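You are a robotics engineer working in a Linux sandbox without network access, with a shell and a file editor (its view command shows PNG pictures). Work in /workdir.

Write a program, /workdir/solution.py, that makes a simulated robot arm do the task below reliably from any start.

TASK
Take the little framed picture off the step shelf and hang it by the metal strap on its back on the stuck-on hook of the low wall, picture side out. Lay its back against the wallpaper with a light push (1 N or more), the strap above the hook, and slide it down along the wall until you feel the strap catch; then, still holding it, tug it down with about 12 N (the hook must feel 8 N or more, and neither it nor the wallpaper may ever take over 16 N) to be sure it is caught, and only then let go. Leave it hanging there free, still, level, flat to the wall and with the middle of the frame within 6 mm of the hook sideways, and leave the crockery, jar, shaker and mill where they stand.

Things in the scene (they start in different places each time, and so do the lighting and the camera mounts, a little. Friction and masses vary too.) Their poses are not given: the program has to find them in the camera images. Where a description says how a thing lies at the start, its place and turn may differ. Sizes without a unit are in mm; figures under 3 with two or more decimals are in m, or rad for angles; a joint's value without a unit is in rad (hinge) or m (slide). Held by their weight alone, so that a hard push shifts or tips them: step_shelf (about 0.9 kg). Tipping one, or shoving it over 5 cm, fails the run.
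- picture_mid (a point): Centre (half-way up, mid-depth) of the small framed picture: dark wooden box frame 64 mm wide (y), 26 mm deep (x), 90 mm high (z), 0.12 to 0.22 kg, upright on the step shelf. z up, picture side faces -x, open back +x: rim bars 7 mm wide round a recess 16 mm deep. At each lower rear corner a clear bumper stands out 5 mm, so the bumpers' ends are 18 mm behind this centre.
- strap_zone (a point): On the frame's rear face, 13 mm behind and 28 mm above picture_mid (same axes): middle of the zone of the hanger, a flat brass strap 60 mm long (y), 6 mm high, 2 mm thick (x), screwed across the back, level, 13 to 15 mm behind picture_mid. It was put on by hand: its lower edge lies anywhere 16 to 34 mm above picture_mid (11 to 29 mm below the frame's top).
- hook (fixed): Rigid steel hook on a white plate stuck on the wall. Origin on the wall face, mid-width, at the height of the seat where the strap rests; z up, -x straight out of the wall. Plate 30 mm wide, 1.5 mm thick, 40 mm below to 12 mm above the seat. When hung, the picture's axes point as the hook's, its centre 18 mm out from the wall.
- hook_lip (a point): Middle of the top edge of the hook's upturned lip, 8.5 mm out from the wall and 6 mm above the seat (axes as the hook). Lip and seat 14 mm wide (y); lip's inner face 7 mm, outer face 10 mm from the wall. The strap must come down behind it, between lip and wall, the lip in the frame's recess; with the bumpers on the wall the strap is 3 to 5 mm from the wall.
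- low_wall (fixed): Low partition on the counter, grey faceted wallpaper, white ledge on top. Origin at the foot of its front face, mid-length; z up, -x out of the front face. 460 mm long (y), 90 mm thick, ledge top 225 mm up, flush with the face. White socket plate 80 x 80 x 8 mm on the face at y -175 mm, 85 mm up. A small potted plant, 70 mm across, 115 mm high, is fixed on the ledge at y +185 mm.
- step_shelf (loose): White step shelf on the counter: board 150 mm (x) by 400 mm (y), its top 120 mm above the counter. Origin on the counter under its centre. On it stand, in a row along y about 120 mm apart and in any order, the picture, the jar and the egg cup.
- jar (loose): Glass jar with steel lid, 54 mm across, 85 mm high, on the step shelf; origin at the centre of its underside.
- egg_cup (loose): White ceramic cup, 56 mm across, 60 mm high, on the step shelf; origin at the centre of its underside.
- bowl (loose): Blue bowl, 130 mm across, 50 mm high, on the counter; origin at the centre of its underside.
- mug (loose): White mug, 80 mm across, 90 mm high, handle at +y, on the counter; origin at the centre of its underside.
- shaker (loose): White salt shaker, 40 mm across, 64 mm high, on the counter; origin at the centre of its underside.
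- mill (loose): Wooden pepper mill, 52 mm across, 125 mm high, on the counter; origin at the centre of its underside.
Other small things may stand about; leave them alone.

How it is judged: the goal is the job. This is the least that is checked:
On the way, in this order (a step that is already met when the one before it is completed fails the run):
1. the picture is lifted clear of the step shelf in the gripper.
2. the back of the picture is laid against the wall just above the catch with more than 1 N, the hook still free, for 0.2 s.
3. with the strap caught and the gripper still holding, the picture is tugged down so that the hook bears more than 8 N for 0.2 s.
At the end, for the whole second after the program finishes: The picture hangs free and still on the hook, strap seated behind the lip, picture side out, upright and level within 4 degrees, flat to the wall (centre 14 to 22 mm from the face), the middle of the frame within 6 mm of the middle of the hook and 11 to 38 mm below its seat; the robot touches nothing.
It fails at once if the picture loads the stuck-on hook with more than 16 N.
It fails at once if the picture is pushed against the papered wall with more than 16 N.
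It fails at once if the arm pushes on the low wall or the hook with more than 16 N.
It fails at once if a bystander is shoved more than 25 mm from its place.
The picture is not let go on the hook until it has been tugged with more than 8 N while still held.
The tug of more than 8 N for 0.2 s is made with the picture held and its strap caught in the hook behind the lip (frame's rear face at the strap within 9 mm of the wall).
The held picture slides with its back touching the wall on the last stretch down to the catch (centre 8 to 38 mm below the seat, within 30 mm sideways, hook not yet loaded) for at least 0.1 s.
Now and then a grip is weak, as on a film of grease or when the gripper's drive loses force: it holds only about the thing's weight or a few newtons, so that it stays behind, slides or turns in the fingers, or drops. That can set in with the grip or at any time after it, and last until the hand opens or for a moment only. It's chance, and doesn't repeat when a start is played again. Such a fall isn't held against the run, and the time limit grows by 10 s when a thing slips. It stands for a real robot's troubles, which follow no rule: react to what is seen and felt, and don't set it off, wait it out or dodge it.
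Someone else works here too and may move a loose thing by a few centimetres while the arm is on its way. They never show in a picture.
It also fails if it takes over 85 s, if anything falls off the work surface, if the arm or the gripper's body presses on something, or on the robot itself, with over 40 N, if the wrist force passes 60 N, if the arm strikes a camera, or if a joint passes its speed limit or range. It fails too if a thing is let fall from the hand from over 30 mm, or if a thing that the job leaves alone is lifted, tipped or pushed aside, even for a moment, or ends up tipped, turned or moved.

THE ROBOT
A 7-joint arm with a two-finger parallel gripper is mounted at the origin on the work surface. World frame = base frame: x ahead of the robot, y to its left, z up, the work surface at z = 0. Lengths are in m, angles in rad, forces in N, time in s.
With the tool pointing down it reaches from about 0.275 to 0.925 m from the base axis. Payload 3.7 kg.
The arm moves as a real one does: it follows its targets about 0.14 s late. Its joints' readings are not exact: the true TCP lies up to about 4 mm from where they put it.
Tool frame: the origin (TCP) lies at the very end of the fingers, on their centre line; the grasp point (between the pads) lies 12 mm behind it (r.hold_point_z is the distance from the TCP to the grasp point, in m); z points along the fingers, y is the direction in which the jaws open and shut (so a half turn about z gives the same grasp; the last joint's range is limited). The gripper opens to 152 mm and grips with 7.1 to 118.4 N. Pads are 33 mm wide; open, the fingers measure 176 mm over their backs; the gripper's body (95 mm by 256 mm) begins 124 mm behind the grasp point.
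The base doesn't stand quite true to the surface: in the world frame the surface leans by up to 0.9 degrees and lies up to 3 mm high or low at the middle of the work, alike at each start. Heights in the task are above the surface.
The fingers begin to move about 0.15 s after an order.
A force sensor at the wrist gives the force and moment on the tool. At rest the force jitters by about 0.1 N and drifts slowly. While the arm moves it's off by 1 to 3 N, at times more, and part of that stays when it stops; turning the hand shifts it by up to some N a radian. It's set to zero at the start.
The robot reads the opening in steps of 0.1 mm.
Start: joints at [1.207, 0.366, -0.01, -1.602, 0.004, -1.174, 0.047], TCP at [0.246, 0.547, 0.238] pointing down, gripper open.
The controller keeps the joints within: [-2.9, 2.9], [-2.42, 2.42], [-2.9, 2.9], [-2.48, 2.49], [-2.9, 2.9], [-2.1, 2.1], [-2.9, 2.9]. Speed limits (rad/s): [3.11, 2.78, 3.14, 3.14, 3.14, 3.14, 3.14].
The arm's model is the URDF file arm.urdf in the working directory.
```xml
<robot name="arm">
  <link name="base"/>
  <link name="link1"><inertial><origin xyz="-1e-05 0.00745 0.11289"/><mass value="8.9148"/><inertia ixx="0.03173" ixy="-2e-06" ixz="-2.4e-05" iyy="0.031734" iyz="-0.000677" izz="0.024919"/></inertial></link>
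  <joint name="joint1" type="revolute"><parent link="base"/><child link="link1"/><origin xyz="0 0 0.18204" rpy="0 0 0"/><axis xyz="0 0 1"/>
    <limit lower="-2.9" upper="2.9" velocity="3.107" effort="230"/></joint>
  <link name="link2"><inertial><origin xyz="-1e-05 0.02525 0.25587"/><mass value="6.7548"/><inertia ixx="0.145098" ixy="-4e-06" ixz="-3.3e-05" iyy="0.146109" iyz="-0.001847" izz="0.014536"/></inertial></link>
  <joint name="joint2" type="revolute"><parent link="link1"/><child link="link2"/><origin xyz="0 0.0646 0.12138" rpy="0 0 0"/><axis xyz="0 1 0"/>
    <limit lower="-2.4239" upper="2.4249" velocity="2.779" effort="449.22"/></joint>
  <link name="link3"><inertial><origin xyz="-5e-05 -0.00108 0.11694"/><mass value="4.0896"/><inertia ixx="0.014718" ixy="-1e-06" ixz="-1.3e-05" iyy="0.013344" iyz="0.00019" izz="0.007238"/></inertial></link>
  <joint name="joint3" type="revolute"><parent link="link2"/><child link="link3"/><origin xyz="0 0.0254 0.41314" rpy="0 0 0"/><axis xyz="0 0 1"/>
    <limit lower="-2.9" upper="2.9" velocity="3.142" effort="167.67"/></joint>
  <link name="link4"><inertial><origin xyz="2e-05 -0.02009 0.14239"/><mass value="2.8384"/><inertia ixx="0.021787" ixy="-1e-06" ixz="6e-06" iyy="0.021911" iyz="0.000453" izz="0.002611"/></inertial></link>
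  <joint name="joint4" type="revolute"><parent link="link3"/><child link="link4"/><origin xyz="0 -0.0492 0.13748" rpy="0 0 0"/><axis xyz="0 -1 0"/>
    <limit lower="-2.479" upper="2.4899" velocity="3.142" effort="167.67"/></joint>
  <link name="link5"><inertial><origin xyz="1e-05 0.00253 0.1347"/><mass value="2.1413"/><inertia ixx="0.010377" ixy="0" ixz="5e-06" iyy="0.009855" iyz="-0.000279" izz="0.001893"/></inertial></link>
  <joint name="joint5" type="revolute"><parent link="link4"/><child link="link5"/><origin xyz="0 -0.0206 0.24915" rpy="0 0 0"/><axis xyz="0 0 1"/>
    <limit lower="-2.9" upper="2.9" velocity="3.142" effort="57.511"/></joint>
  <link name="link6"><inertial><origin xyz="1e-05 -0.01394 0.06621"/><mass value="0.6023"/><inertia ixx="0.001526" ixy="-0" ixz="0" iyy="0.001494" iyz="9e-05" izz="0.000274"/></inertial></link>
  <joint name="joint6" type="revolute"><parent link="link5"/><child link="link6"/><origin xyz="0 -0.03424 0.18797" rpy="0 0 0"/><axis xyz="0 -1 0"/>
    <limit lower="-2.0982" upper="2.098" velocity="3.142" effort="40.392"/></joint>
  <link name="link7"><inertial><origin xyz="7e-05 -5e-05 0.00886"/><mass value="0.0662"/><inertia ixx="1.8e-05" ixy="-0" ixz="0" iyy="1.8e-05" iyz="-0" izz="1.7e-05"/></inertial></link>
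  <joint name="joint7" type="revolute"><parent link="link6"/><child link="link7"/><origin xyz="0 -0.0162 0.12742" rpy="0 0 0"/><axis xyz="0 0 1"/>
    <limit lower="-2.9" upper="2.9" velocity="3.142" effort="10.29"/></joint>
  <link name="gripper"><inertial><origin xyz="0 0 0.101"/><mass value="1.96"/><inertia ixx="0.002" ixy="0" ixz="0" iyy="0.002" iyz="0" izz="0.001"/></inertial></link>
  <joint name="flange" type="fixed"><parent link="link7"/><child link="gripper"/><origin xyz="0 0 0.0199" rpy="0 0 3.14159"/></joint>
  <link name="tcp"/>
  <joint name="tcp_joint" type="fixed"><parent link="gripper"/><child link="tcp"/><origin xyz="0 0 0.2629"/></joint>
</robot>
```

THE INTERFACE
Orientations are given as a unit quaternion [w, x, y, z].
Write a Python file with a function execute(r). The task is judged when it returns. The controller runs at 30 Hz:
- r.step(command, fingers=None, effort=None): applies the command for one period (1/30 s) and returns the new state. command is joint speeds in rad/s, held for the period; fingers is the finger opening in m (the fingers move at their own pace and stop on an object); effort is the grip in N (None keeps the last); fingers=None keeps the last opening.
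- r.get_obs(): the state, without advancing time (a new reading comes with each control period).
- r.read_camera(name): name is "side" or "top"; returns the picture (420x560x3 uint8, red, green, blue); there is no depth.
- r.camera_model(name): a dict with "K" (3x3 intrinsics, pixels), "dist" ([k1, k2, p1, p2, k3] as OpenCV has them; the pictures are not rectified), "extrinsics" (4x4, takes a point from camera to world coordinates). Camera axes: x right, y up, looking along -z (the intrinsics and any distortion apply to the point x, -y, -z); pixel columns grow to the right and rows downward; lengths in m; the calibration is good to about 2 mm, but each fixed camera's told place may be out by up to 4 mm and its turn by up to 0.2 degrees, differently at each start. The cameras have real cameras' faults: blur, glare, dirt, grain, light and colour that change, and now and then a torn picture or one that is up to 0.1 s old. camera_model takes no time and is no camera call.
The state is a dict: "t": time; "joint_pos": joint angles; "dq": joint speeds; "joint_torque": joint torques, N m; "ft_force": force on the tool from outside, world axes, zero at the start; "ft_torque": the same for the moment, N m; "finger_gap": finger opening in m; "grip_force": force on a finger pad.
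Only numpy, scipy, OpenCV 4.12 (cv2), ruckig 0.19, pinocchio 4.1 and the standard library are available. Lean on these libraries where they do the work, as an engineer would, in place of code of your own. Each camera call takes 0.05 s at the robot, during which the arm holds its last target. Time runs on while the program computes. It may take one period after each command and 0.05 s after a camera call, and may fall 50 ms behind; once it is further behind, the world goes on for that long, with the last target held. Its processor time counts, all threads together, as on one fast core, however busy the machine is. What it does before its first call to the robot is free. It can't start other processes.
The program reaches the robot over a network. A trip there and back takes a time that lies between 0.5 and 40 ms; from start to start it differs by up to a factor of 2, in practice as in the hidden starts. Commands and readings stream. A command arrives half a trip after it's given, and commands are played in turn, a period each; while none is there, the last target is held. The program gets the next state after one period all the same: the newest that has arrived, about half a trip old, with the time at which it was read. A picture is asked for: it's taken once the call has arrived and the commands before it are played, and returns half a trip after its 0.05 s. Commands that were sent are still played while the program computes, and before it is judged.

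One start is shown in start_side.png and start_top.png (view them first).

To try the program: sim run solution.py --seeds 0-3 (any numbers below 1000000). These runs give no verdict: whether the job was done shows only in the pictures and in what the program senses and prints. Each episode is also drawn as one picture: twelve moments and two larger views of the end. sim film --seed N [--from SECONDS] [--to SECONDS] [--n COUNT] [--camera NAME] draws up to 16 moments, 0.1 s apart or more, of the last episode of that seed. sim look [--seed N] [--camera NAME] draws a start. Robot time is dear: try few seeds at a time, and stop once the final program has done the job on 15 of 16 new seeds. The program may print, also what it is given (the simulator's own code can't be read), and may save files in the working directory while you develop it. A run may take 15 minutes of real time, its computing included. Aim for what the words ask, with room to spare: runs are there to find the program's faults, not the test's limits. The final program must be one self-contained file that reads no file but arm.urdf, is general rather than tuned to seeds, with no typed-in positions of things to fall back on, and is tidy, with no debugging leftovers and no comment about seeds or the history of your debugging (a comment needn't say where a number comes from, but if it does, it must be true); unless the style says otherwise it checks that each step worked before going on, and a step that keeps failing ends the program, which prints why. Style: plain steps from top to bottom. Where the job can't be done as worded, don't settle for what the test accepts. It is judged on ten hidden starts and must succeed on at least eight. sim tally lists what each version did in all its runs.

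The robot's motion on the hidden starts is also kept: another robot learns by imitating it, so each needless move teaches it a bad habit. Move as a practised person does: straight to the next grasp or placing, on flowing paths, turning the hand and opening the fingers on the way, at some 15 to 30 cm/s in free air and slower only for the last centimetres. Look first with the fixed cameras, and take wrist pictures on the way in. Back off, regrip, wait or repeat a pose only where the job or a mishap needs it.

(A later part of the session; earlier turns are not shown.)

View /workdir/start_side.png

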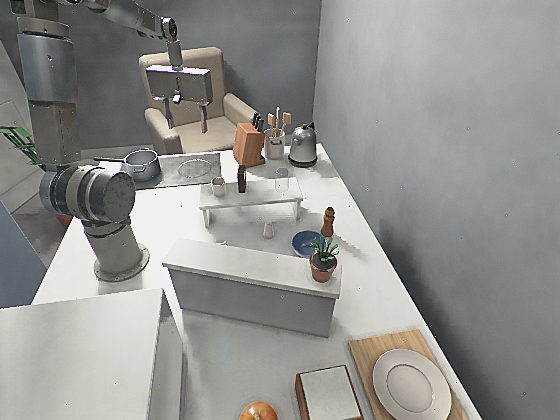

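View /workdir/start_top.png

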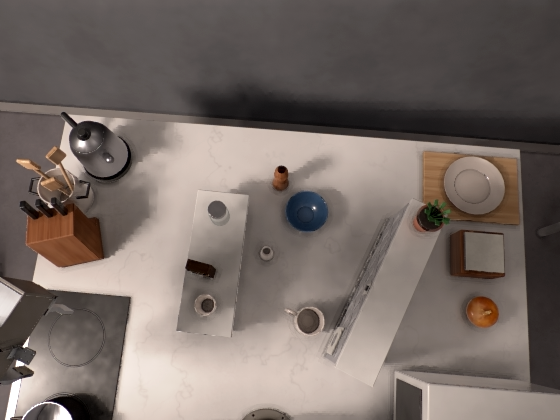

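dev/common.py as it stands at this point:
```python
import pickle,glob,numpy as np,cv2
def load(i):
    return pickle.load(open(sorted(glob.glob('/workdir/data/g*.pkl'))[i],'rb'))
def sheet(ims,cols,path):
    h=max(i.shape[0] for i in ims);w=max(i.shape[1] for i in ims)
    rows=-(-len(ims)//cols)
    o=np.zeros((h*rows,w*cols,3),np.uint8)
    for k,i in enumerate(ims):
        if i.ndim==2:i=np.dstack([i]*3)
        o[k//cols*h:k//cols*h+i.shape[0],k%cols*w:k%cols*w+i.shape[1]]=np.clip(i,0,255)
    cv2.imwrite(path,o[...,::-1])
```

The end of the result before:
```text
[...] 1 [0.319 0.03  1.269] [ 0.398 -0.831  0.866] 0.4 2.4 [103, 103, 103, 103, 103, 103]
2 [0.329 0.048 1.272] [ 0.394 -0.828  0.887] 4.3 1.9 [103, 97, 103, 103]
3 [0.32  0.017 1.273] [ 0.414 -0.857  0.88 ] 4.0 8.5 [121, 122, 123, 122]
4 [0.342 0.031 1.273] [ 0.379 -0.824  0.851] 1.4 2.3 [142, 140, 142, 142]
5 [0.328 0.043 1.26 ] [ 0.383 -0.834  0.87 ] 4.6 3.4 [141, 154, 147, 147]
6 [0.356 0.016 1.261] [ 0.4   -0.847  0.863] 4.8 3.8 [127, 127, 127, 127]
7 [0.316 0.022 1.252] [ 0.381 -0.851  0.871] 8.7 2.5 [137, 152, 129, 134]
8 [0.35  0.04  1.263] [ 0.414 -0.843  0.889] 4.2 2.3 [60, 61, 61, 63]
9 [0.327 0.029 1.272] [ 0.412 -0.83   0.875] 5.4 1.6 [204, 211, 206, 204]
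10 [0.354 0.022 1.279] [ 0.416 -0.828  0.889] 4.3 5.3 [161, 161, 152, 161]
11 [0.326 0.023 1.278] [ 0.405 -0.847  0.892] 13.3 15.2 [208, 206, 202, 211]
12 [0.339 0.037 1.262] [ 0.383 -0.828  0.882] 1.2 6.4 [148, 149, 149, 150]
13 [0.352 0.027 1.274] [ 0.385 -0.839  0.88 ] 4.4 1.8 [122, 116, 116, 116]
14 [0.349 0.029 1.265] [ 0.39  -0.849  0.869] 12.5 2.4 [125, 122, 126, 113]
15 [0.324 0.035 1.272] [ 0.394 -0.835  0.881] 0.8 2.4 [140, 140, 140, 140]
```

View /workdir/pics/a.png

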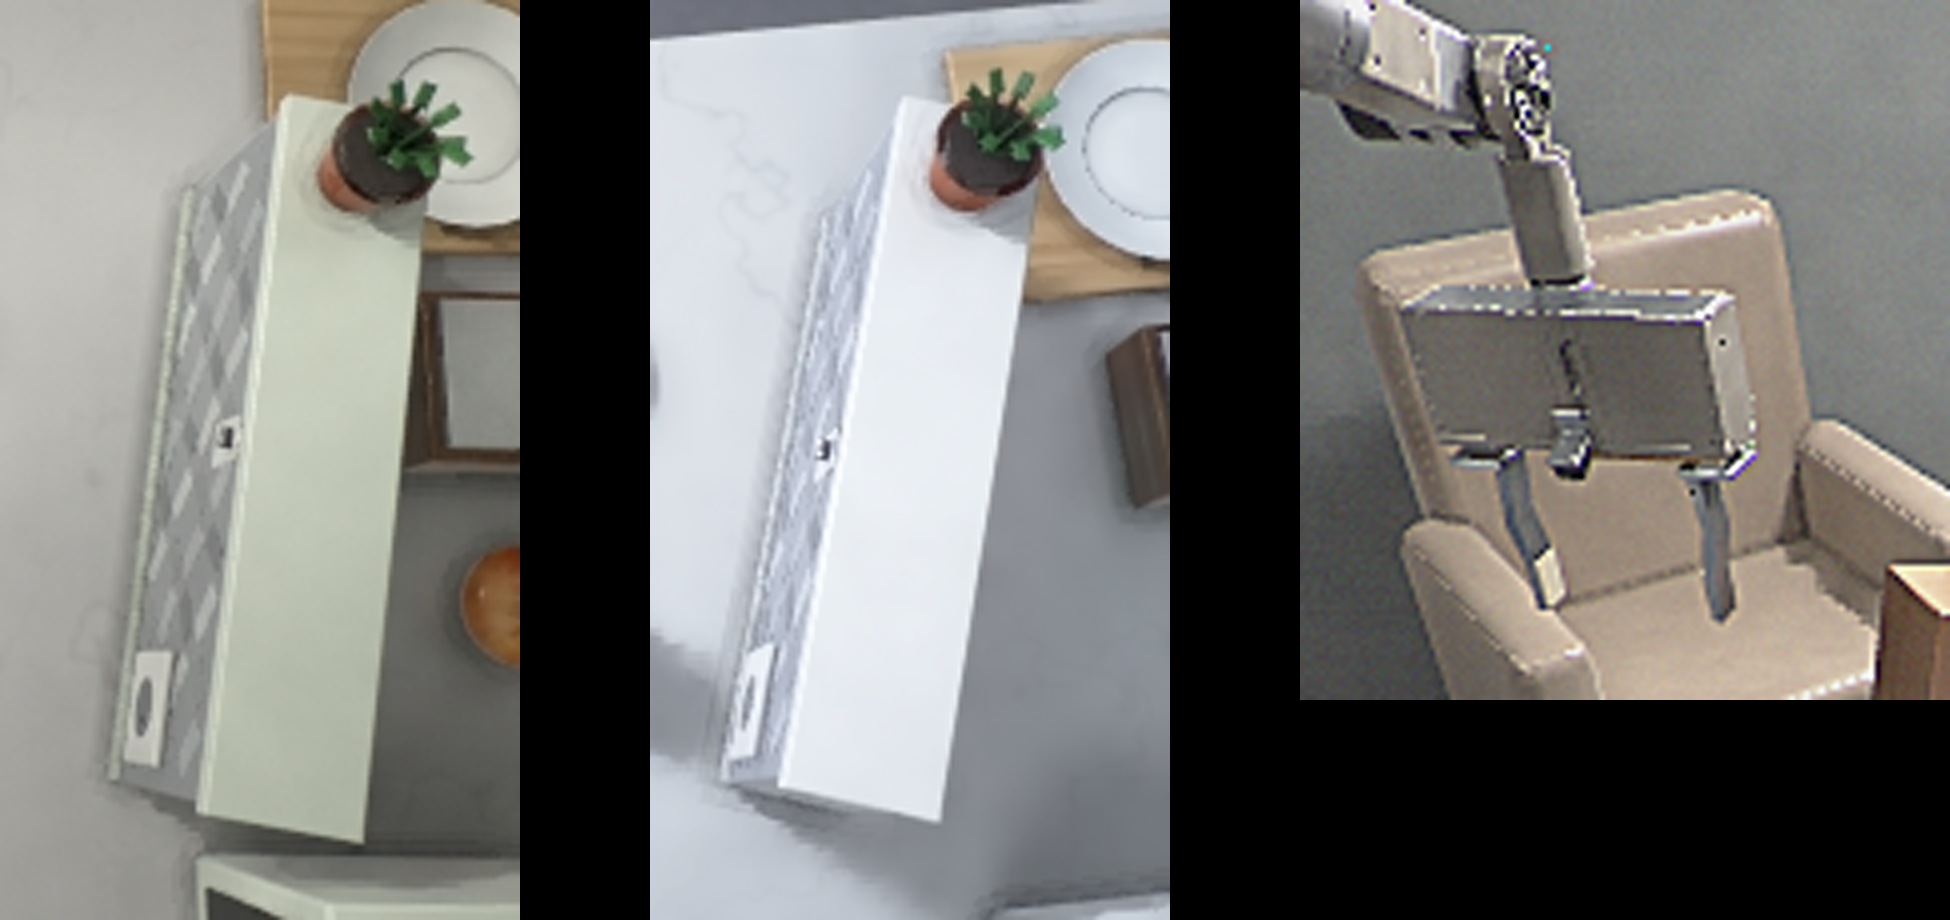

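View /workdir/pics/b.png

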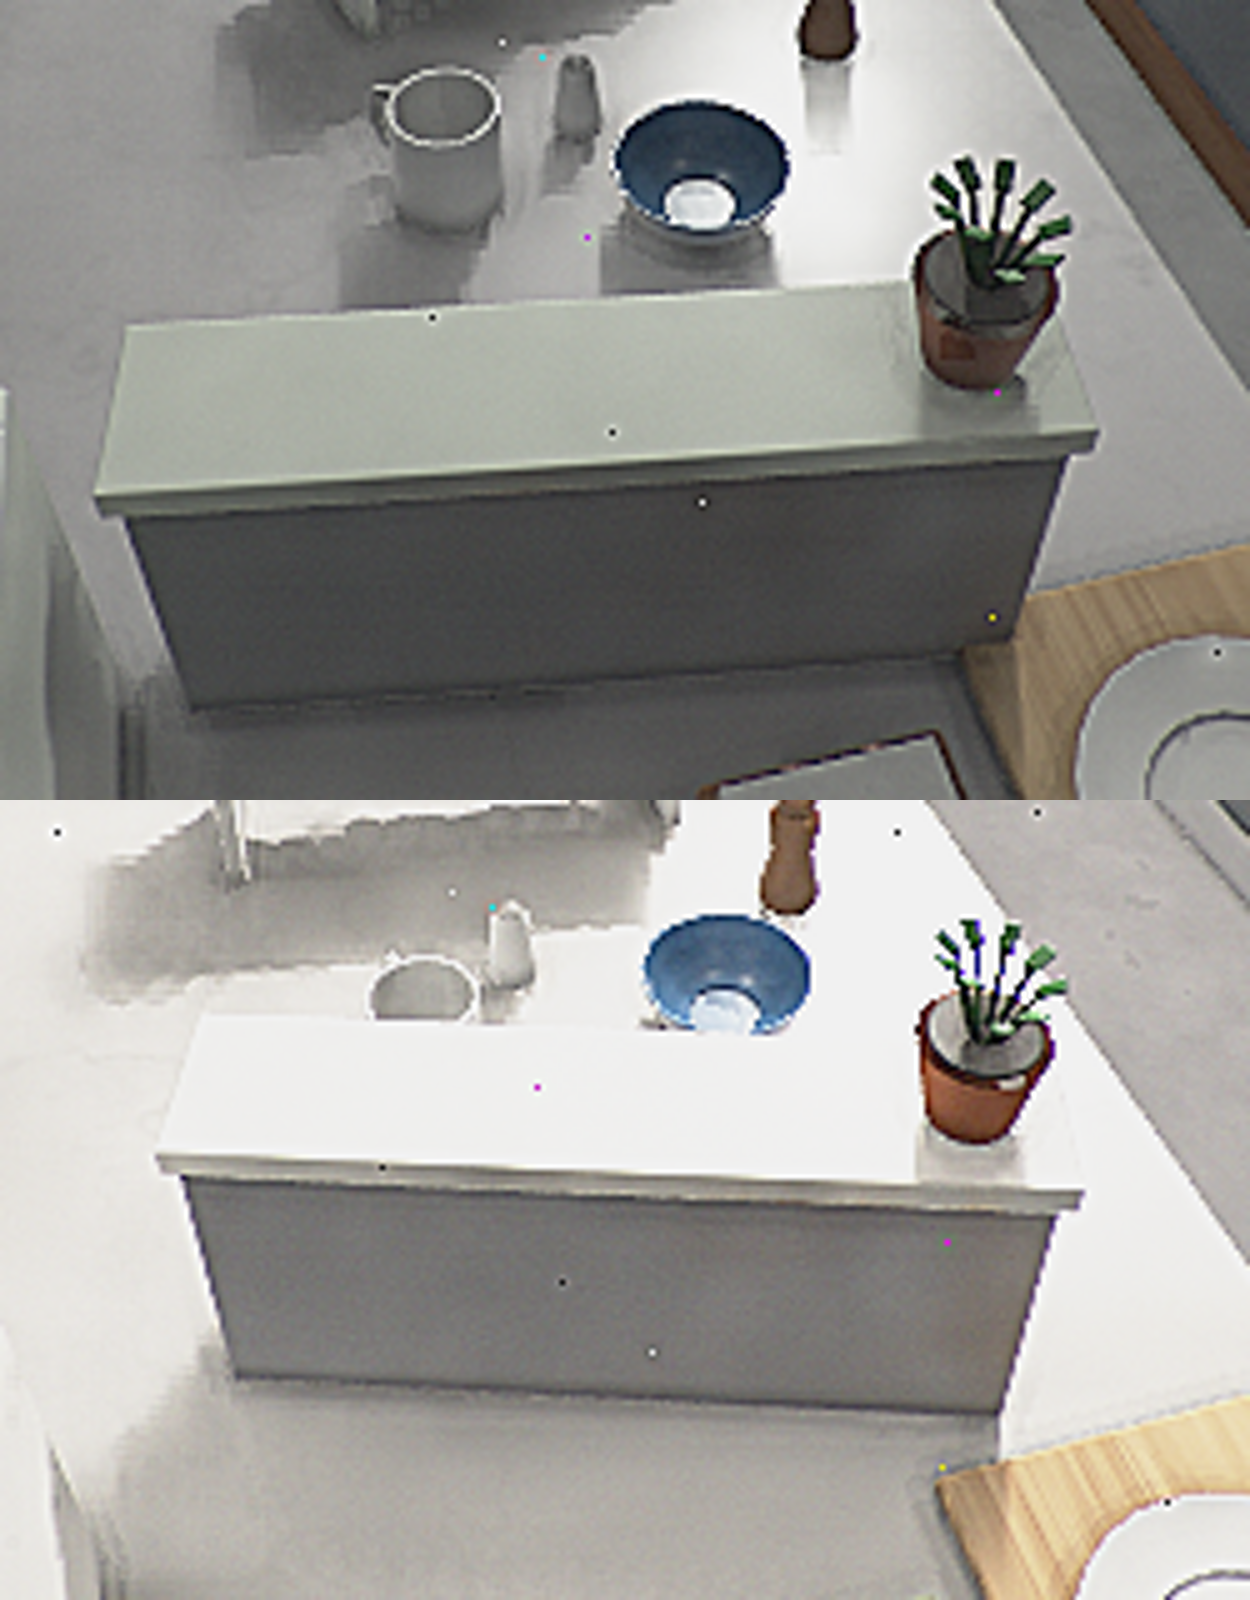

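```bash
cd /workdir/dev; cat > vis.py <<'E'
import cv2, numpy as np
cv2.setNumThreads(1)
UP=np.array([0,0,1.])
def rot(v): return cv2.Rodrigues(np.asarray(v,float))[0]
def rot_z(a):
    c,s=np.cos(a),np.sin(a); return np.array([[c,-s,0],[s,c,0],[0,0,1.]])

class View:
    def __init__(s,model,frames):
        s.K,s.dist=model['K'],model['dist']
        T=model['extrinsics']
        s.R=T[:3,:3]*[1,-1,-1]; s.eye=T[:3,3].copy()
        s.img=np.median(np.array(frames,np.float32),0).astype(np.float32)
        g=cv2.GaussianBlur(np.log(s.img+20),(0,0),0.8)
        gx=cv2.Sobel(g,-1,1,0,scale=1/8);gy=cv2.Sobel(g,-1,0,1,scale=1/8)
        J=cv2.GaussianBlur(np.dstack([(gx*gx-gy*gy).sum(2),2*(gx*gy).sum(2),(gx*gx+gy*gy).sum(2)]),(0,0),1.0)
        floor=4*np.median(J[::4,::4,2])+3e-5
        s.lines=J[...,:2]/(J[...,2:]+floor)
    def project(s,P):
        c=(P-s.eye)@s.R
        x,y=c[...,0]/c[...,2],c[...,1]/c[...,2]
        k1,k2,p1,p2,k3=s.dist
        r=x*x+y*y;f=1+r*(k1+r*(k2+r*k3))
        return np.stack([(x*f+2*p1*x*y+p2*(r+2*x*x))*s.K[0,0]+s.K[0,2],(y*f+p1*(r+2*y*y)+2*p2*x*y)*s.K[1,1]+s.K[1,2]],-1)
    def ray(s,px):
        n=cv2.undistortPoints(np.asarray(px,float).reshape(-1,1,2),s.K,s.dist)[:,0]
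        return np.c_[n,np.ones(len(n))]@s.R.T
    def at_height(s,px,z):
        d=s.ray(px);return s.eye+d*((z-s.eye[2])/d[:,2:])
E
cat > t1.py <<'E'
from common import *
from vis import *
np.set_printoptions(precision=4,suppress=True)
d=load(14);t=View(d['top_m'],d['top']);s=View(d['side_m'],d['side'])
f=lambda p,o,k:(np.array(p,float)+.5)/k-.5+o
L=t.at_height(f([[286,95],[205,813],[363,843],[421,250]],[340,145],4),.225);print(L)
Ls=s.at_height(f([[127,326],[95,497],[1098,430],[910,283]],[160,210],5),.225);print(Ls)
B=s.at_height(f([[192,709],[1012,640]],[160,210],5),0);print(B,np.linalg.norm(B[1]-B[0]))
ey=(Ls[2]-Ls[1]);ey/=np.linalg.norm(ey);ex=np.cross(ey,UP);o=Ls[0]
for n,X in dict(L=L,Ls=Ls,B=B,sk=t.at_height(f([[186,188],[110,778],[120,778]],[340,145],4),.03),pl=s.at_height(f([[970,360],[1000,215]],[160,210],5),.225)).items():print(n,(X-o)@np.c_[ex,ey])
ims=[]
for i in range(16):
  d=load(i)
  for c in('top','side'):
    im=cv2.GaussianBlur(np.mean(d[c],0),(0,0),1.5);g=np.log(im+20);g-=np.median(g[200:380,150:400].reshape(-1,3),0)
    gr=cv2.GaussianBlur(np.maximum(g[...,1]-np.maximum(g[...,0],g[...,2]),0),(0,0),5)
    ims.append(cv2.resize(gr/gr.max()*255,None,fx=.4,fy=.4))
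sheet(ims,8,'/workdir/pics/a.png')
E
python t1.py
```

View /workdir/pics/a.png

```text
[[ 0.7368 -0.3615  0.225 ]
 [ 0.2726 -0.2897  0.225 ]
 [ 0.2564 -0.3864  0.225 ]
 [ 0.6321 -0.4457  0.225 ]]
[[ 0.274  -0.2991  0.225 ]
 [ 0.2596 -0.3954  0.225 ]
 [ 0.7213 -0.4651  0.225 ]
 [ 0.6671 -0.3609  0.225 ]]
[[ 0.2675 -0.3849  0.    ]
 [ 0.7245 -0.4498  0.    ]] 0.46155100671726623
L [[-0.0075  0.4668]
 [-0.0091 -0.0029]
 [ 0.089  -0.0044]
 [ 0.0914  0.3759]]
Ls [[0.     0.    ]
 [0.0974 0.0001]
 [0.0974 0.467 ]
 [0.0023 0.3979]]
B [[0.0858 0.0064]
 [0.0817 0.4679]]
sk [[-0.0159  0.4592]
 [-0.0194  0.0047]
 [-0.0122  0.006 ]]
pl [[ 0.0526  0.4166]
 [-0.0401  0.4569]]
```

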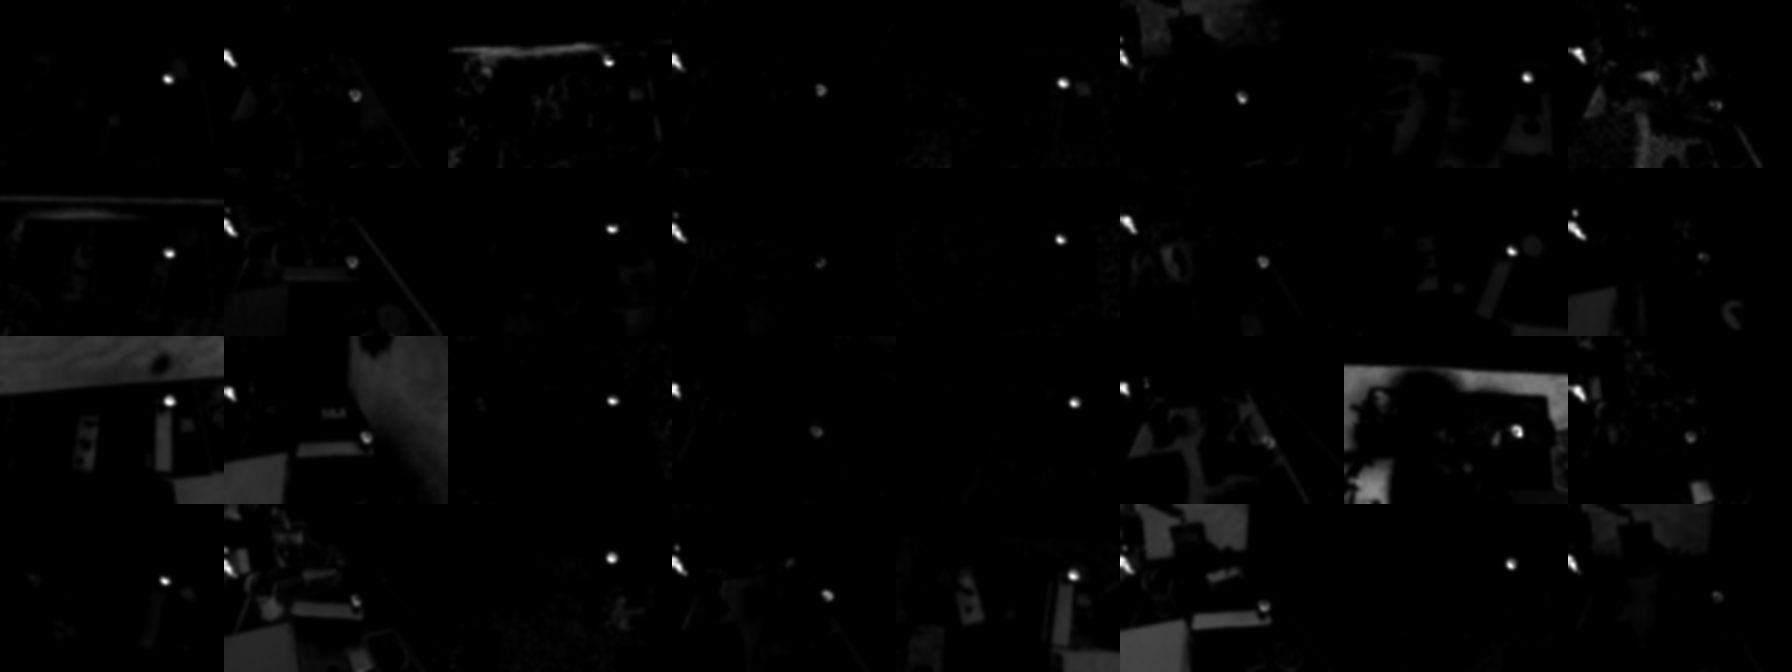

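```bash
cd /workdir/dev; cat >> vis.py <<'E'
    def sample(s,img,px):
        m=np.ascontiguousarray(px,np.float32).reshape(px.shape[0],-1,2)
        return cv2.remap(img,m,None,cv2.INTER_LINEAR,borderMode=cv2.BORDER_REPLICATE).reshape(px.shape[:-1]+img.shape[2:])
    def line_score(s,A,B):
        "A,B: (hyp,piece,3)"
        a,b=s.project(A),s.project(B);d=b-a
        v=s.sample(s.lines,(a+b)/2)
        return -(v[...,0]*(d[...,0]**2-d[...,1]**2)+v[...,1]*2*d[...,0]*d[...,1])/((d*d).sum(-1)+1e-6)
    def find_edges(s,A,B,reach):
        a,b=s.project(A),s.project(B);d=b-a
        n=d[:,::-1]*[1,-1]/np.linalg.norm(d,axis=1,keepdims=True)
        off=np.arange(-reach-1,reach+1.01,.25)
        px=a[:,None,None]+d[:,None,None]*np.linspace(.05,.95,8)[:,None,None]+n[:,None,None]*off[:,None]
        prof=s.sample(s.img,px).mean(1)
        g=np.linalg.norm(prof[:,4:]-prof[:,:-4],axis=2)
        g=cv2.GaussianBlur(g,(7,1),1.5);off=off[2:-2]
        peak=(g[:,1:-1]>=g[:,2:])&(g[:,1:-1]>g[:,:-2])
        k=1+np.argmax(peak*g[:,1:-1]*np.exp(-.5*(off[1:-1]/(.7*reach))**2),1);i=np.arange(len(k))
        l,c,r=g[i,k-1],g[i,k],g[i,k+1]
        o=off[k]+.25*np.clip((l-r)/(2*(l-2*c+r)-1e-6),-1,1)
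        w=peak.any(1)*c*c/(c*c+4*g.min(1)**2+25)
        return (a+b)/2+n*o[:,None],n,w

def pieces(edges,step):
    A,B=[],[]
    for a,b in edges:
        p=np.linspace(a,b,max(1,round(np.linalg.norm(np.subtract(a,b))/step))+1)
        A+=list(p[:-1]);B+=list(p[1:])
    return np.array(A),np.array(B)
def placed(P,poses):
    poses=np.asarray(poses);c,s=np.cos(poses[...,2:3]),np.sin(poses[...,2:3])
    x=poses[...,:1]+c*P[:,0]-s*P[:,1];y=poses[...,1:2]+s*P[:,0]+c*P[:,1]
    return np.stack([x,y,P[:,2]+0*x],-1)
def wall_edges(name,back=.1,end=.235,low=.21,top=.225):
    e=[((back,-end+.005,top),(back,.13,top)),((.005,-end,top),(back-.005,-end,top))]
    if name=='top':
        e+=[((0,-.225,low),(0,.225,low)),((.003,end,top),(.03,end,top)),((0,-.23,.04),(0,-.23,.19)),((0,.23,.04),(0,.23,.19))]
    else:
        e+=[((0,-.23,top),(0,.13,top)),((.05,end,top),(back-.005,end,top)),((back,-.22,low),(back,.22,low)),
            ((.09,-.23,.01),(.09,-.23,.19)),((.09,.23,.01),(.09,.23,.19)),((.09,-.22,0),(.09,.22,0))]
    return pieces(e,.03)
def grid(*axes): return np.stack(np.meshgrid(*axes,indexing='ij'),-1).reshape(-1,len(axes))
def peaks(img,count,size):
    ys,xs=np.nonzero((img==cv2.dilate(img,np.ones((size,size),np.uint8)))&(img>0))
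    o=np.argsort(-img[ys,xs])[:count];return ys[o],xs[o]
def blobs(img,s0,s1): return cv2.GaussianBlur(img,(0,0),s0)-cv2.GaussianBlur(img,(0,0),s1)
def area(z,step):
    x,y=np.meshgrid(np.arange(.1,.95,step),np.arange(-.7,.7,step));return np.dstack([x,y,z+0*x])
def wall_score(views,poses,every=1):
    t=0
    for n,v in views.items():
        A,B=wall_edges(n);t=t+v.line_score(placed(A[::every],poses),placed(B[::every],poses)).mean(1)/len(views)
    return t
def search_wall(views):
    P=area(.31,.005);green=0
    for v in views.values():
        g=np.log(cv2.GaussianBlur(v.img,(0,0),1)+20)
        g=v.sample(g[...,1]-(g[...,0]+g[...,2])/2,v.project(P))
        green=green+np.sqrt(np.maximum(blobs(g,3,8),0))
    best=[]
    for c in P[peaks(green,2,15)]:
        h=grid(np.arange(-.016,.017,.008),np.arange(-.016,.017,.008),np.arange(-np.pi,np.pi,.035))
        h[:,:2]+=c[:2];h[:,:2]=placed(np.array([[-.048,-.185,0]]),h)[:,0,:2]
        best+=list(h[np.argsort(-wall_score(views,h,3))[:4]])
    h=(np.array(best)[:,None]+grid([-.008,-.004,0,.004,.008],[-.008,-.004,0,.004,.008],[-.024,-.012,0,.012,.024])).reshape(-1,3)
    s=wall_score(views,h);return h[s.argmax()],s.max(),P[peaks(green,2,15)]

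HALF=np.array([.013,.032,.045])
def box_outline(eye,step=.016):
    "eye in the box's frame"
    seen=lambda ax,sg: sg*eye[ax]>HALF[ax]
    e=[]
    for k in range(3):
        i,j=(k+1)%3,(k+2)%3
        for si in(-1,1):
            for sj in(-1,1):
                if seen(i,si)!=seen(j,sj):
                    a=np.zeros(3);a[i],a[j],a[k]=si*HALF[i],sj*HALF[j],HALF[k]-.003
                    b=a.copy();b[k]*=-1;e.append((a,b))
    return pieces(e,step)
PZ=.165
def picture_score(views,spot,offs,yaws):
    out=[]
    for yaw in yaws:
        R=rot_z(yaw);c=spot+offs;t=0
        for n,v in views.items():
            A,B=box_outline((v.eye-spot)@R);A=A@R.T;B=B@R.T
            t=t+v.line_score(c[:,None]+A,c[:,None]+B).mean(1)*(.6 if n=='top' else .4)
        out.append(t)
    return np.array(out)
def search_picture(views):
    P=area(PZ,.005);v=views['top']
    g=np.log(v.img[...,2]+v.img[...,1]+40)
    dark=-blobs(v.sample(g,v.project(P)),3,7)
    return P,dark
E
cat > t2.py <<'E'
from common import *
from vis import *
import time
np.set_printoptions(precision=4,suppress=True,linewidth=150)
ims=[];W=[]
for i in range(16):
  d=load(i);t0=time.time();V={c:View(d[c+'_m'],d[c][:3]) for c in('top','side')};t1=time.time()
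  w,s,pl=search_wall(V);W.append(w)
  print(i,w,s,(pl[0,:2]-w[:2])@rot_z(w[2])[:2,:2],t1-t0,time.time()-t1)
  P,dark=search_picture(V)
  res=[];t0=time.time()
  for k,c in enumerate(P[peaks(dark,25,7)]):
    offs=grid(np.arange(-.008,.009,.004),np.arange(-.008,.009,.004),[0]);yaws=np.arange(0,np.pi,np.pi/18)
    s=picture_score(V,c,offs,yaws);a,b=np.unravel_index(s.argmax(),s.shape);res.append([s.max(),k,*(c+offs[b])[:2],yaws[a],*offs[b][:2]])
  res=np.array(sorted(res,reverse=True));print('    ',res[0],res[1],time.time()-t0)
E
python t2.py
```

```text
0 [ 0.4792 -0.2354 -1.9746] 0.8419147604768551 [0.0481 0.1792] 0.08980154991149902 0.04920530319213867
     [ 0.9233  0.      0.339   0.257   1.2217  0.004  -0.008 ] [ 0.447   7.      0.18   -0.337   1.5708  0.      0.008 ] 0.22076821327209473
1 [ 0.5622 -0.2414 -1.6946] 0.7407124962005478 [0.0666 0.1824] 0.0806431770324707 0.048163652420043945
     [ 0.8185  7.      0.63    0.116   0.      0.     -0.004 ] [ 0.4463 14.      0.653  -0.538   0.3491  0.008  -0.008 ] 0.22058343887329102
2 [ 0.4262 -0.2344 -1.9626] 0.7540842693335605 [0.0435 0.1844] 0.07790684700012207 0.05085420608520508
     [0.7656 3.     0.559  0.353  2.2689 0.004  0.008 ] [ 0.4149 23.      0.36   -0.102   1.3963  0.      0.008 ] 0.22594070434570312
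3 [ 0.5311 -0.3147 -1.9516] 0.6882299635313782 [0.0406 0.182 ] 0.08146071434020996 0.04755997657775879
     [ 0.8064  7.      0.672   0.21    1.5708 -0.008   0.    ] [ 0.4491 18.      0.471   0.615   0.     -0.004   0.    ] 0.22448992729187012
4 [ 0.4308 -0.2363 -1.8116] 0.8041686275161872 [0.0567 0.183 ] 0.08470964431762695 0.051054954528808594
     [0.8049 3.     0.618  0.198  1.5708 0.008  0.008 ] [ 0.4351  2.      0.195  -0.339   1.9199  0.     -0.004 ] 0.2191932201385498
5 [ 0.5562 -0.2431 -1.9046] 0.8126756652112257 [0.0553 0.1819] 0.0707554817199707 0.0421905517578125
     [0.8628 0.     0.429  0.29   0.5236 0.004  0.    ] [ 0.4426  2.      0.478   0.607   0.3491  0.008  -0.008 ] 0.1976490020751953
6 [ 0.5431 -0.2344 -1.8706] 0.722991493602952 [0.0497 0.1796] 0.07769536972045898 0.046451568603515625
     [ 0.7344  4.      0.637   0.302   0.1745 -0.008  -0.008 ] [ 0.4036  9.      0.537   0.528   1.5708 -0.008   0.008 ] 0.21193957328796387
7 [ 0.4875 -0.2137 -1.9056] 0.8275530504304791 [0.0486 0.1836] 0.06876230239868164 0.04784131050109863
     [0.8602 0.     0.564  0.223  1.0472 0.004  0.008 ] [ 0.4726 20.      0.647  -0.547   0.5236 -0.008   0.008 ] 0.2107994556427002
8 [ 0.5189 -0.3023 -1.7536] 0.8338863101696852 [0.0512 0.1784] 0.06748247146606445 0.05011940002441406
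     [0.8046 1.     0.489  0.164  1.9199 0.004  0.004 ] [ 0.4344 19.      0.18   -0.342   1.5708  0.      0.008 ] 0.21087908744812012
9 [ 0.5509 -0.2623 -1.7536] 0.6495453439495864 [0.0497 0.1863] 0.07522344589233398 0.04702305793762207
     [ 0.8114  1.      0.416   0.234   1.7453 -0.004   0.004 ] [ 0.4374 19.      0.654  -0.533   0.1745  0.004  -0.008 ] 0.2135753631591797
10 [ 0.5572 -0.3121 -1.9286] 0.8000409849416517 [0.0458 0.1856] 0.07274150848388672 0.045111894607543945
     [0.8741 9.     0.384  0.33   1.3963 0.004  0.    ] [ 0.4599 23.      0.436  -0.027   2.0944 -0.004   0.008 ] 0.19674181938171387
11 [ 0.4041 -0.2447 -1.9636] 0.6102319303667236 [0.0414 0.1751] 0.05230140686035156 0.03842449188232422
     [ 0.444  18.      0.673  -0.57    0.5236  0.008   0.    ] [ 0.432  22.      0.329  -0.091   1.5708  0.004   0.004 ] 0.19592618942260742
12 [ 0.4751 -0.2297 -1.9276] 0.7980054195908932 [0.0463 0.1773] 0.06701874732971191 0.04350900650024414
     [ 0.8382  1.      0.641   0.334   1.3963 -0.004   0.004 ] [ 0.4783 14.      0.651  -0.537   0.5236 -0.004   0.008 ] 0.20647597312927246
13 [ 0.6295 -0.2227 -1.9056] 0.7637368501376084 [0.0422 0.1899] 0.07129049301147461 0.04333996772766113
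     [0.8143 1.     0.524  0.234  1.3963 0.004  0.004 ] [ 0.4526 18.      0.651  -0.535   0.3491 -0.004   0.    ] 0.20828938484191895
14 [ 0.5049 -0.3273 -1.7296] 0.8378103475186451 [0.0548 0.1811] 0.07120156288146973 0.045430660247802734
     [0.8018 4.     0.593  0.255  2.9671 0.008  0.    ] [ 0.4689 22.      0.677   0.213   1.9199 -0.008   0.008 ] 0.2112429141998291
15 [ 0.6061 -0.2147 -1.9636] 0.8211737685205973 [0.0384 0.1825] 0.07179975509643555 0.045805931091308594
     [0.7065 2.     0.478  0.194  2.0944 0.008  0.004 ] [ 0.4642 24.      0.647  -0.543   0.3491 -0.008  -0.008 ] 0.21104907989501953
```

```bash
cd /workdir/dev; python -c "
from common import *
d=load(11);sheet(d['top'][:3]+d['side'][:3]+load(14)['top'][1:4],3,'/workdir/pics/a.png')"
```

View /workdir/pics/a.png

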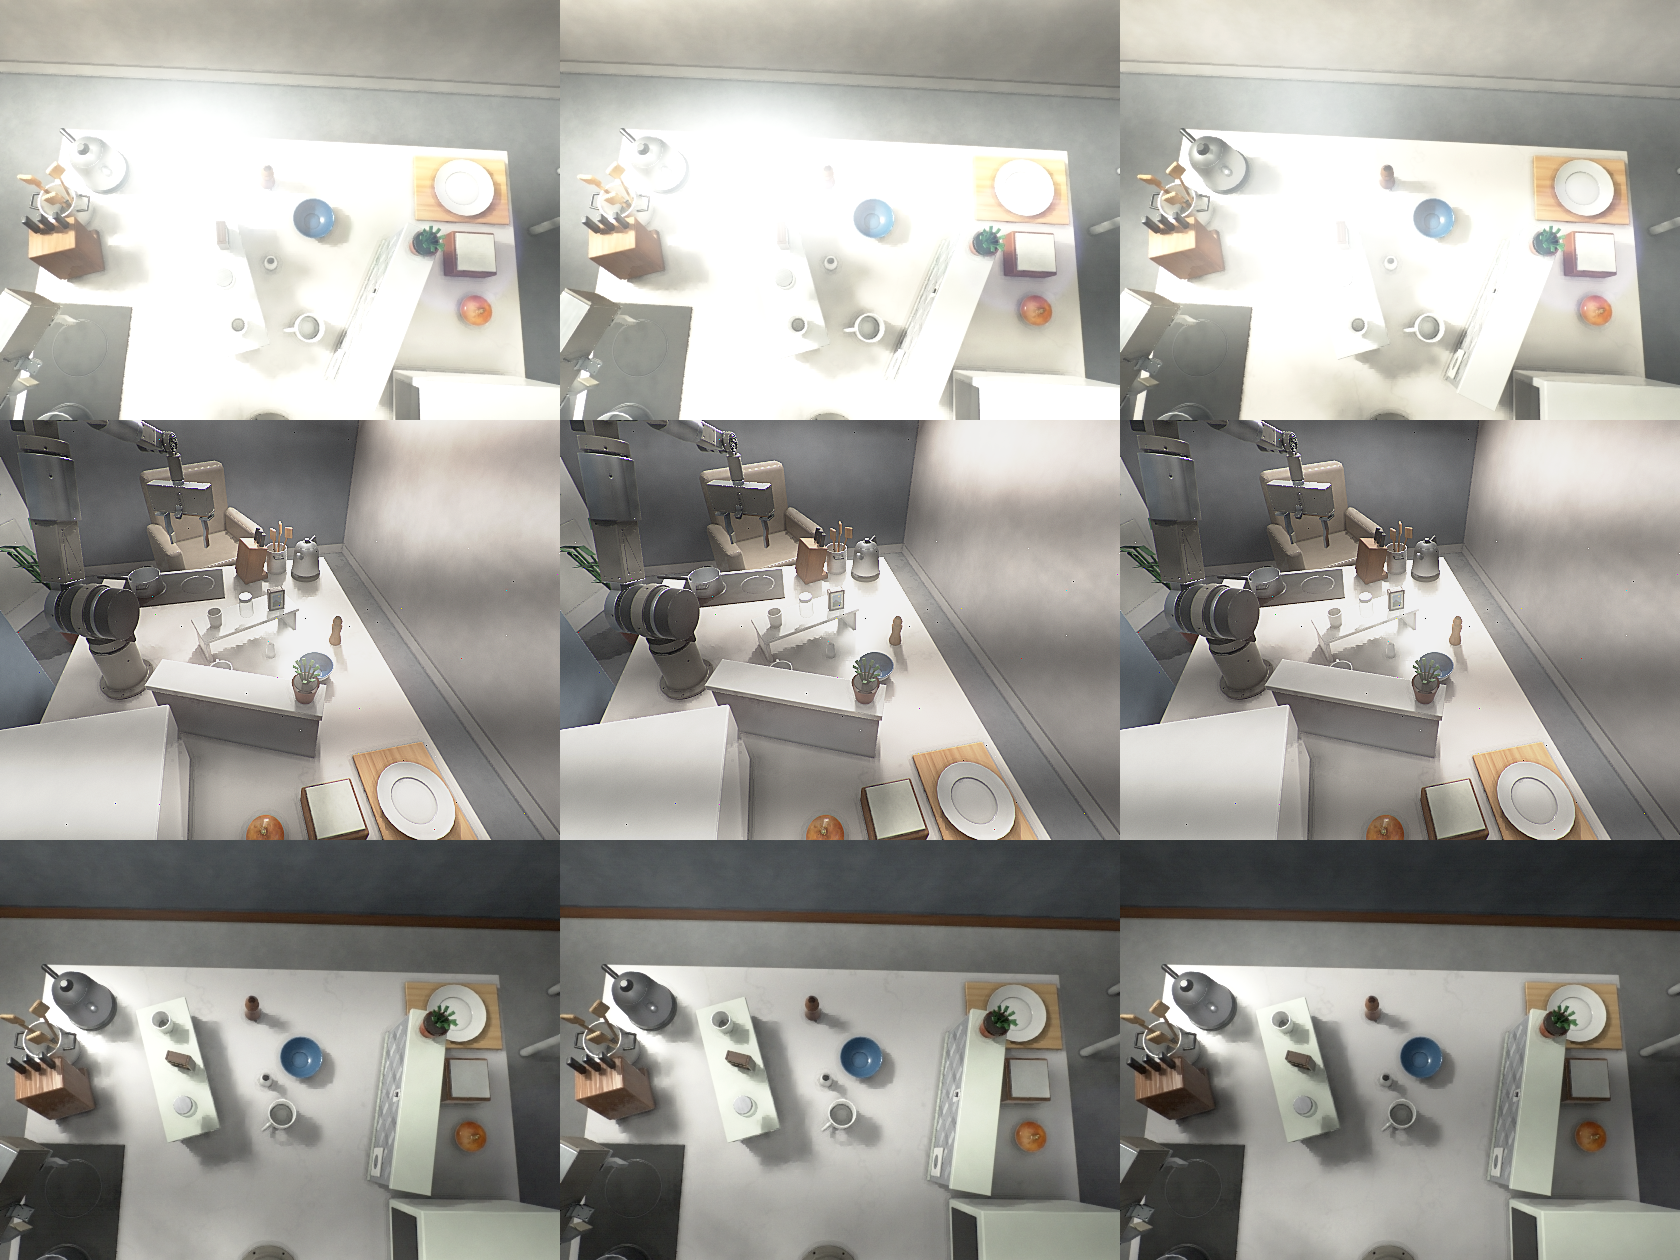

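```bash
cd /workdir/dev; sed -i 's/np.median(np.array(frames,np.float32),0).astype(np.float32)/np.mean(np.array(frames,np.float32),0)/' vis.py; cat >> vis.py <<'E'

SIGNS=grid([-1,1],[-1,1],[-1,1])
CORNERS=SIGNS*HALF
EDGES=np.array([(i,j) for i in range(8) for j in range(i) if (SIGNS[i]!=SIGNS[j]).sum()==1])
EDGE_FACES=(SIGNS[EDGES[:,0]]+SIGNS[EDGES[:,1]])//2
def on_outline(eye):
    return ((eye[...,None,:]*EDGE_FACES>HALF).sum(-1)==1)
def box_score(v,c,R):
    px=v.project(c[:,None]+CORNERS@R.transpose(0,2,1)).astype(np.float32)
    a=px[:,EDGES[:,0]];d=px[:,EDGES[:,1]]-a
    L=np.hypot(d[...,0],d[...,1])+1e-3
    w=on_outline(((v.eye-c)[:,None]@R)[:,0])*L
    s=sum(v.sample(v.lines,a+t*d) for t in(.2,.5,.8))/3
    s=-(s[...,0]*(d[...,0]**2-d[...,1]**2)+s[...,1]*2*d[...,0]*d[...,1])/L**2
    return (s*w).sum(1)/w.sum(1)
def upright_score(views,h):
    c=np.c_[h[:,:2],np.full(len(h),PZ)]
    R=placed(np.eye(3),h*[0,0,1]).transpose(0,2,1)
    return .55*box_score(views['top'],c,R)+.45*box_score(views['side'],c,R)
def search_picture(views,count=30):
    P=area(PZ,.005);dark=[]
    for v in views.values():
        g=np.log(v.img[...,2]+v.img[...,1]+40)
        d=-blobs(v.sample(g,v.project(P)),3,7)
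        dark.append(np.maximum(d,0)/(np.sqrt(cv2.GaussianBlur(d*d,(0,0),10))+.01))
    spots=P[peaks(dark[0]*(1+dark[1]),count,7)]*[1,1,0]
    st=np.arange(-.010,.011,.005)
    h=(spots[:,None]+grid(st,st,np.arange(0,np.pi,np.pi/14))).reshape(-1,3)
    s=upright_score(views,h);best=h[np.argsort(-s)[:6]]
    st=np.arange(-.004,.0041,.002)
    h2=(best[:,None]+grid(st,st,np.arange(-.12,.121,.06))).reshape(-1,3)
    s2=upright_score(views,h2);b=h2[s2.argmax()]
    far=np.linalg.norm(h[:,:2]-b[:2],axis=1)>.04
    return b,s2.max(),s[far].max(),np.linalg.norm(spots[:,:2]-b[:2],axis=1).argmin()
E
cat > t3.py <<'E'
from common import *
from vis import *
import time
from scipy.optimize import least_squares
np.set_printoptions(precision=2,suppress=True,linewidth=170)
out=[];RES={}
for i in range(16):
  d=load(i);V={c:View(d[c+'_m'],d[c][:3]) for c in('top','side')}
  w,s,pl=search_wall(V);t0=time.time()
  p,ps,p2,k=search_picture(V);print(i,p,round(ps,2),round(p2,2),k,round(time.time()-t0,2))
  base={n:(v.R.copy(),v.eye.copy()) for n,v in V.items()}
  x=np.r_[w,p,np.zeros(12+3+3)]
  def model(x):
    S=rot([x[18],x[19],0]);o=np.array([.5,0,0]);f=lambda P:(P-o)@S.T+o+[0,0,x[20]]
    M=[]
    for j,(n,v) in enumerate(V.items()):
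      v.R=rot(x[6+6*j:9+6*j])@base[n][0];v.eye=base[n][1]+x[9+6*j:12+6*j]
      A,B=wall_edges(n,.1+x[21],.235+x[22],.21+x[23]);a,b=box_outline((base[n][1]-[*p[:2],PZ])@rot_z(p[2]))
      M.append((v,f(np.r_[placed(A,x[:3]),placed(a,x[3:6])+[0,0,PZ]]),f(np.r_[placed(B,x[:3]),placed(b,x[3:6])+[0,0,PZ]])))
    return M
  sig=np.r_[[.0015]*3,[.002]*3,[.0015]*3,[.002]*3,[.02]*2,.01,[.003]*3]
  for reach in(4,2.5,1.5):
    E=[v.find_edges(A,B,reach) for v,A,B in model(x)]
    def res(x): return np.r_[np.concatenate([((v.project((A+B)/2)-m)*n).sum(1)*wt/.4 for (v,A,B),(m,n,wt) in zip(model(x),E)]),x[6:]/sig]
    x=least_squares(res,x,loss='soft_l1',x_scale=.001,max_nfev=15).x
  r=res(x);print('    ',x[6:]*1000,np.median(abs(r)));out.append(x)
  for j,n in enumerate(V):
    N=len(wall_edges(n)[0]);v,A,B=model(x)[j];m,nn,wt=E[j]
    RES.setdefault(n,[]).append(((v.project((A+B)/2)-m)*nn).sum(1)[:N])
out=np.array(out);print(out[:,6:].mean(0)*1000,'\n',out[:,6:].std(0)*1000)
for n in RES:print(n,np.c_[(wall_edges(n)[0]+wall_edges(n)[1])*500,np.median(RES[n],0),np.std(RES[n],0)][::2])
E
python t3.py
```

```text
0 [0.34 0.26 1.29] 0.93 0.47 0 0.04
Traceback (most recent call last):
  File "/workdir/dev/t3.py", line 25, in <module>
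    x=least_squares(res,x,loss='soft_l1',x_scale=.001,max_nfev=15).x
      ~~~~~~~~~~~~~^^^^^^^^^^^^^^^^^^^^^^^^^^^^^^^^^^^^^^^^^^^^^^^
  File "/workdir/dev/t3.py", line 24, in res
    def res(x): return np.r_[np.concatenate([((v.project((A+B)/2)-m)*n).sum(1)*wt/.4 for (v,A,B),(m,n,wt) in zip(model(x),E)]),x[6:]/sig]
                                               ~~~~~~~~~~~~~~~~~~^~
ValueError: operands could not be broadcast together with shapes (60,2) (61,2)
```

```bash
cd /workdir/dev; sed -i 's|round(np.linalg.norm(np.subtract(a,b))/step)|round(round(np.linalg.norm(np.subtract(a,b))/step,0))|; s|return pieces(e,.03)|return pieces(e,.0345)|' vis.py
python - <<'E'
import re
s=open('vis.py').read()
s=s.replace("def pieces(edges,step):\n    A,B=[],[]\n    for a,b in edges:\n        p=np.linspace(a,b,max(1,round(round(np.linalg.norm(np.subtract(a,b))/step,0)))+1)","def pieces(edges,step,ref=None):\n    A,B=[],[]\n    for (a,b),(c,d) in zip(edges,ref or edges):\n        p=np.linspace(a,b,max(1,round(np.linalg.norm(np.subtract(c,d))/step))+1)")
s=s.replace("low=.21,top=.225):","low=.21,top=.225,raw=False):").replace("return pieces(e,.0345)","return e if raw else pieces(e,.03,wall_edges(name,raw=True))")
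open('vis.py','w').write(s)
E
python t3.py
```

```text
0 [0.34 0.26 1.29] 0.93 0.47 0 0.04
     [ 0.11  0.55  0.58 -1.05 -0.92  1.93 -0.98 -0.4  -1.4   1.06  0.92 -1.39 -6.    1.62 -7.71  0.12  1.06 14.97] 0.2620088597581118
1 [ 0.63  0.12 -0.06] 0.82 0.45 0 0.04
     [ -0.81  -1.38   1.66   0.82  -2.4    1.12   0.06   0.95  -0.97  -0.82   2.41  -0.74  -6.81  -3.12 -10.41   0.54  -0.14  14.71] 0.31964820688036877
2 [0.56 0.36 2.18] 0.77 0.39 1 0.04
     [ 0.45  0.14  0.57 -0.39  1.32 -0.23 -0.03 -0.   -0.76  0.39 -1.32  0.35  0.66 -9.03 -3.04 -2.29  0.37 -4.12] 0.2587219975355156
3 [0.67 0.2  1.51] 0.77 0.37 6 0.04
     [ 0.13 -0.46  2.36  1.19  0.03 -0.46  0.11  0.27 -0.88 -1.19 -0.03  0.57  6.33 -5.9  -2.53 -2.99  1.13 -4.9 ] 0.2979822215631641
4 [0.62 0.2  1.63] 0.8 0.44 0 0.04
     [ 0.85 -0.26  0.34  0.2   1.86 -0.56 -0.04  0.22 -0.2  -0.2  -1.86  0.81 -1.95 -1.74 -6.31 -2.37  1.18 -4.54] 0.28408247716759216
5 [0.43 0.29 0.57] 0.87 0.4 0 0.04
     [ 0.21 -0.35  1.79  0.15  0.32  2.91 -1.05  0.29 -1.51 -0.15 -0.32 -2.1   0.25 -7.53 -5.8  -1.72  1.4  -3.77] 0.27381630905942694
6 [0.64 0.3  0.22] 0.66 0.42 0 0.04
     [ 1.62 -0.18 -0.72  0.73  1.87  0.21 -0.92  0.04  1.39 -0.73 -1.87 -0.01 -2.44 -6.89 -5.68 -2.4   1.26 -4.78] 0.3004367052306541
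7 [0.57 0.22 1.06] 0.89 0.44 0 0.04
     [ 0.6   0.09  0.62 -0.33  1.5   0.69 -0.55 -0.03 -0.77  0.33 -1.5  -0.48 -3.39 -5.16 -5.26 -2.07  1.44 -4.41] 0.3250041371060947
8 [0.49 0.16 1.92] 0.84 0.45 1 0.04
     [  0.02  -0.12   1.24  -0.23  -1.65   1.87  -0.93   0.12  -1.68   0.23   1.66  -1.33 -10.32  -1.57  -8.51   0.56   0.76  14.65] 0.4312865983571956
9 [0.42 0.23 1.69] 0.81 0.41 0 0.04
     [ 0.15  0.87  1.65 -0.8   0.64  0.94 -0.31 -0.67 -5.14  0.8  -0.64 -0.67 -2.42 -4.04 -6.32 -0.92  0.56 14.88] 0.25151783699947117
10 [0.38 0.33 1.45] 0.89 0.39 3 0.04
     [ 0.52  0.    2.01  0.14  1.64  0.78 -0.57 -0.04 -1.6  -0.14 -1.64 -0.7   1.84 -4.28 -1.65 -2.25  1.08 -4.83] 0.22484077668992702
11 [0.57 0.16 1.74] 0.76 0.44 7 0.04
     [-0.02 -1.05 -0.05  1.13  0.07  1.71 -0.61  0.66  0.57 -1.13 -0.07 -1.54  0.27 -3.81 -1.91 -1.39  1.18 -4.11] 0.21175284044597908
12 [0.64 0.33 1.45] 0.83 0.45 0 0.04
     [ 0.35  0.17  2.82 -0.31  1.35  1.83 -0.67 -0.14 -5.45  0.31 -1.35 -1.31 -4.36 -2.23 -8.14 -1.95  1.1  -4.38] 0.29097253458252037
13 [0.53 0.24 1.41] 0.83 0.42 0 0.03
     [ 0.26  0.66  0.35 -1.48 -0.93  1.12 -0.98 -0.38 -1.2   1.48  0.93 -0.9  -4.89 -0.38 -4.13 -0.64  0.82 15.06] 0.25420266440619843
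14 [0.59 0.25 2.98] 0.73 0.41 0 0.04
     [  0.42  -0.42   2.37   0.22  -1.92   0.52  -0.86   0.33  -1.97  -0.22   1.93  -0.2  -15.23  -0.61 -11.51   1.48   1.35  14.7 ] 0.5046796760234329
15 [0.48 0.2  2.14] 0.79 0.4 0 0.04
     [-0.08 -0.2   0.55 -0.33 -0.09  1.06 -0.26  0.23 -0.76  0.33  0.1  -0.75 -5.29 -0.23 -7.18 -0.33  0.2  15.09] 0.18436777561308776
[ 0.3  -0.12  1.13 -0.02  0.17  0.96 -0.54  0.09 -1.4   0.02 -0.17 -0.65 -3.36 -3.43 -6.01 -1.16  0.92  4.01] 
 [0.49 0.56 0.97 0.73 1.36 0.92 0.39 0.38 1.69 0.73 1.36 0.78 4.89 2.86 2.81 1.28 0.45 9.57]
top [[ 100.   -215.    225.     -0.06    0.17]
 [ 100.   -155.    225.      0.04    0.14]
 [ 100.    -95.    225.     -0.02    0.14]
 [ 100.    -35.    225.     -0.09    0.13]
 [ 100.     25.    225.     -0.      0.15]
 [ 100.     85.    225.     -0.02    0.17]
 [  20.   -235.    225.      0.04    0.24]
 [  80.   -235.    225.      0.      0.23]
 [   0.   -180.    210.      0.06    0.44]
 [   0.   -120.    210.      0.08    0.5 ]
 [   0.    -60.    210.     -0.01    0.44]
 [   0.      0.    210.      0.14    0.46]
 [   0.     60.    210.      0.14    0.42]
 [   0.    120.    210.     -0.08    0.49]
 [   0.    180.    210.     -0.09    0.47]
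 [  16.5   235.    225.     -0.32    0.35]
 [   0.   -230.     85.     -0.04    0.4 ]
 [   0.   -230.    145.      0.04    0.37]
 [   0.    230.     55.      0.23    0.82]
 [   0.    230.    115.      0.33    0.4 ]
 [   0.    230.    175.      0.29    0.68]]
side [[ 100.   -215.    225.      0.03    0.09]
 [ 100.   -155.    225.      0.04    0.1 ]
 [ 100.    -95.    225.      0.01    0.09]
 [ 100.    -35.    225.     -0.01    0.08]
 [ 100.     25.    225.     -0.04    0.1 ]
 [ 100.     85.    225.     -0.04    0.1 ]
 [  20.   -235.    225.     -0.15    0.14]
 [  80.   -235.    225.     -0.17    0.19]
 [   0.   -185.    225.      0.01    0.44]
 [   0.   -125.    225.     -0.08    0.25]
 [   0.    -65.    225.      0.      0.37]
 [   0.     -5.    225.      0.17    0.29]
 [   0.     55.    225.      0.12    0.31]
 [   0.    115.    225.      0.1     0.42]
 [  83.75  235.    225.     -0.1     0.26]
 [ 100.   -176.    210.      0.01    0.13]
 [ 100.   -117.33  210.      0.01    0.11]
 [ 100.    -58.67  210.      0.      0.1 ]
 [ 100.      0.    210.     -0.01    0.1 ]
 [ 100.     58.67  210.      0.01    0.13]
 [ 100.    117.33  210.      0.02    0.1 ]
 [ 100.    176.    210.     -0.08    0.18]
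 [  90.   -230.     25.     -0.08    0.59]
 [  90.   -230.     85.     -0.08    0.36]
 [  90.   -230.    145.     -0.1     0.3 ]
 [  90.    230.     25.      0.11    0.27]
 [  90.    230.     85.      0.      0.12]
 [  90.    230.    145.      0.      0.11]
 [  90.   -205.33    0.     -0.08    0.22]
 [  90.   -146.67    0.     -0.07    0.15]
 [  90.    -88.      0.     -0.07    0.16]
 [  90.    -29.33    0.     -0.1     0.21]
 [  90.     29.33    0.     -0.05    0.11]
 [  90.     88.      0.     -0.07    0.14]
 [  90.    146.67    0.     -0.08    0.12]
 [  90.    205.33    0.     -0.04    0.53]]
```

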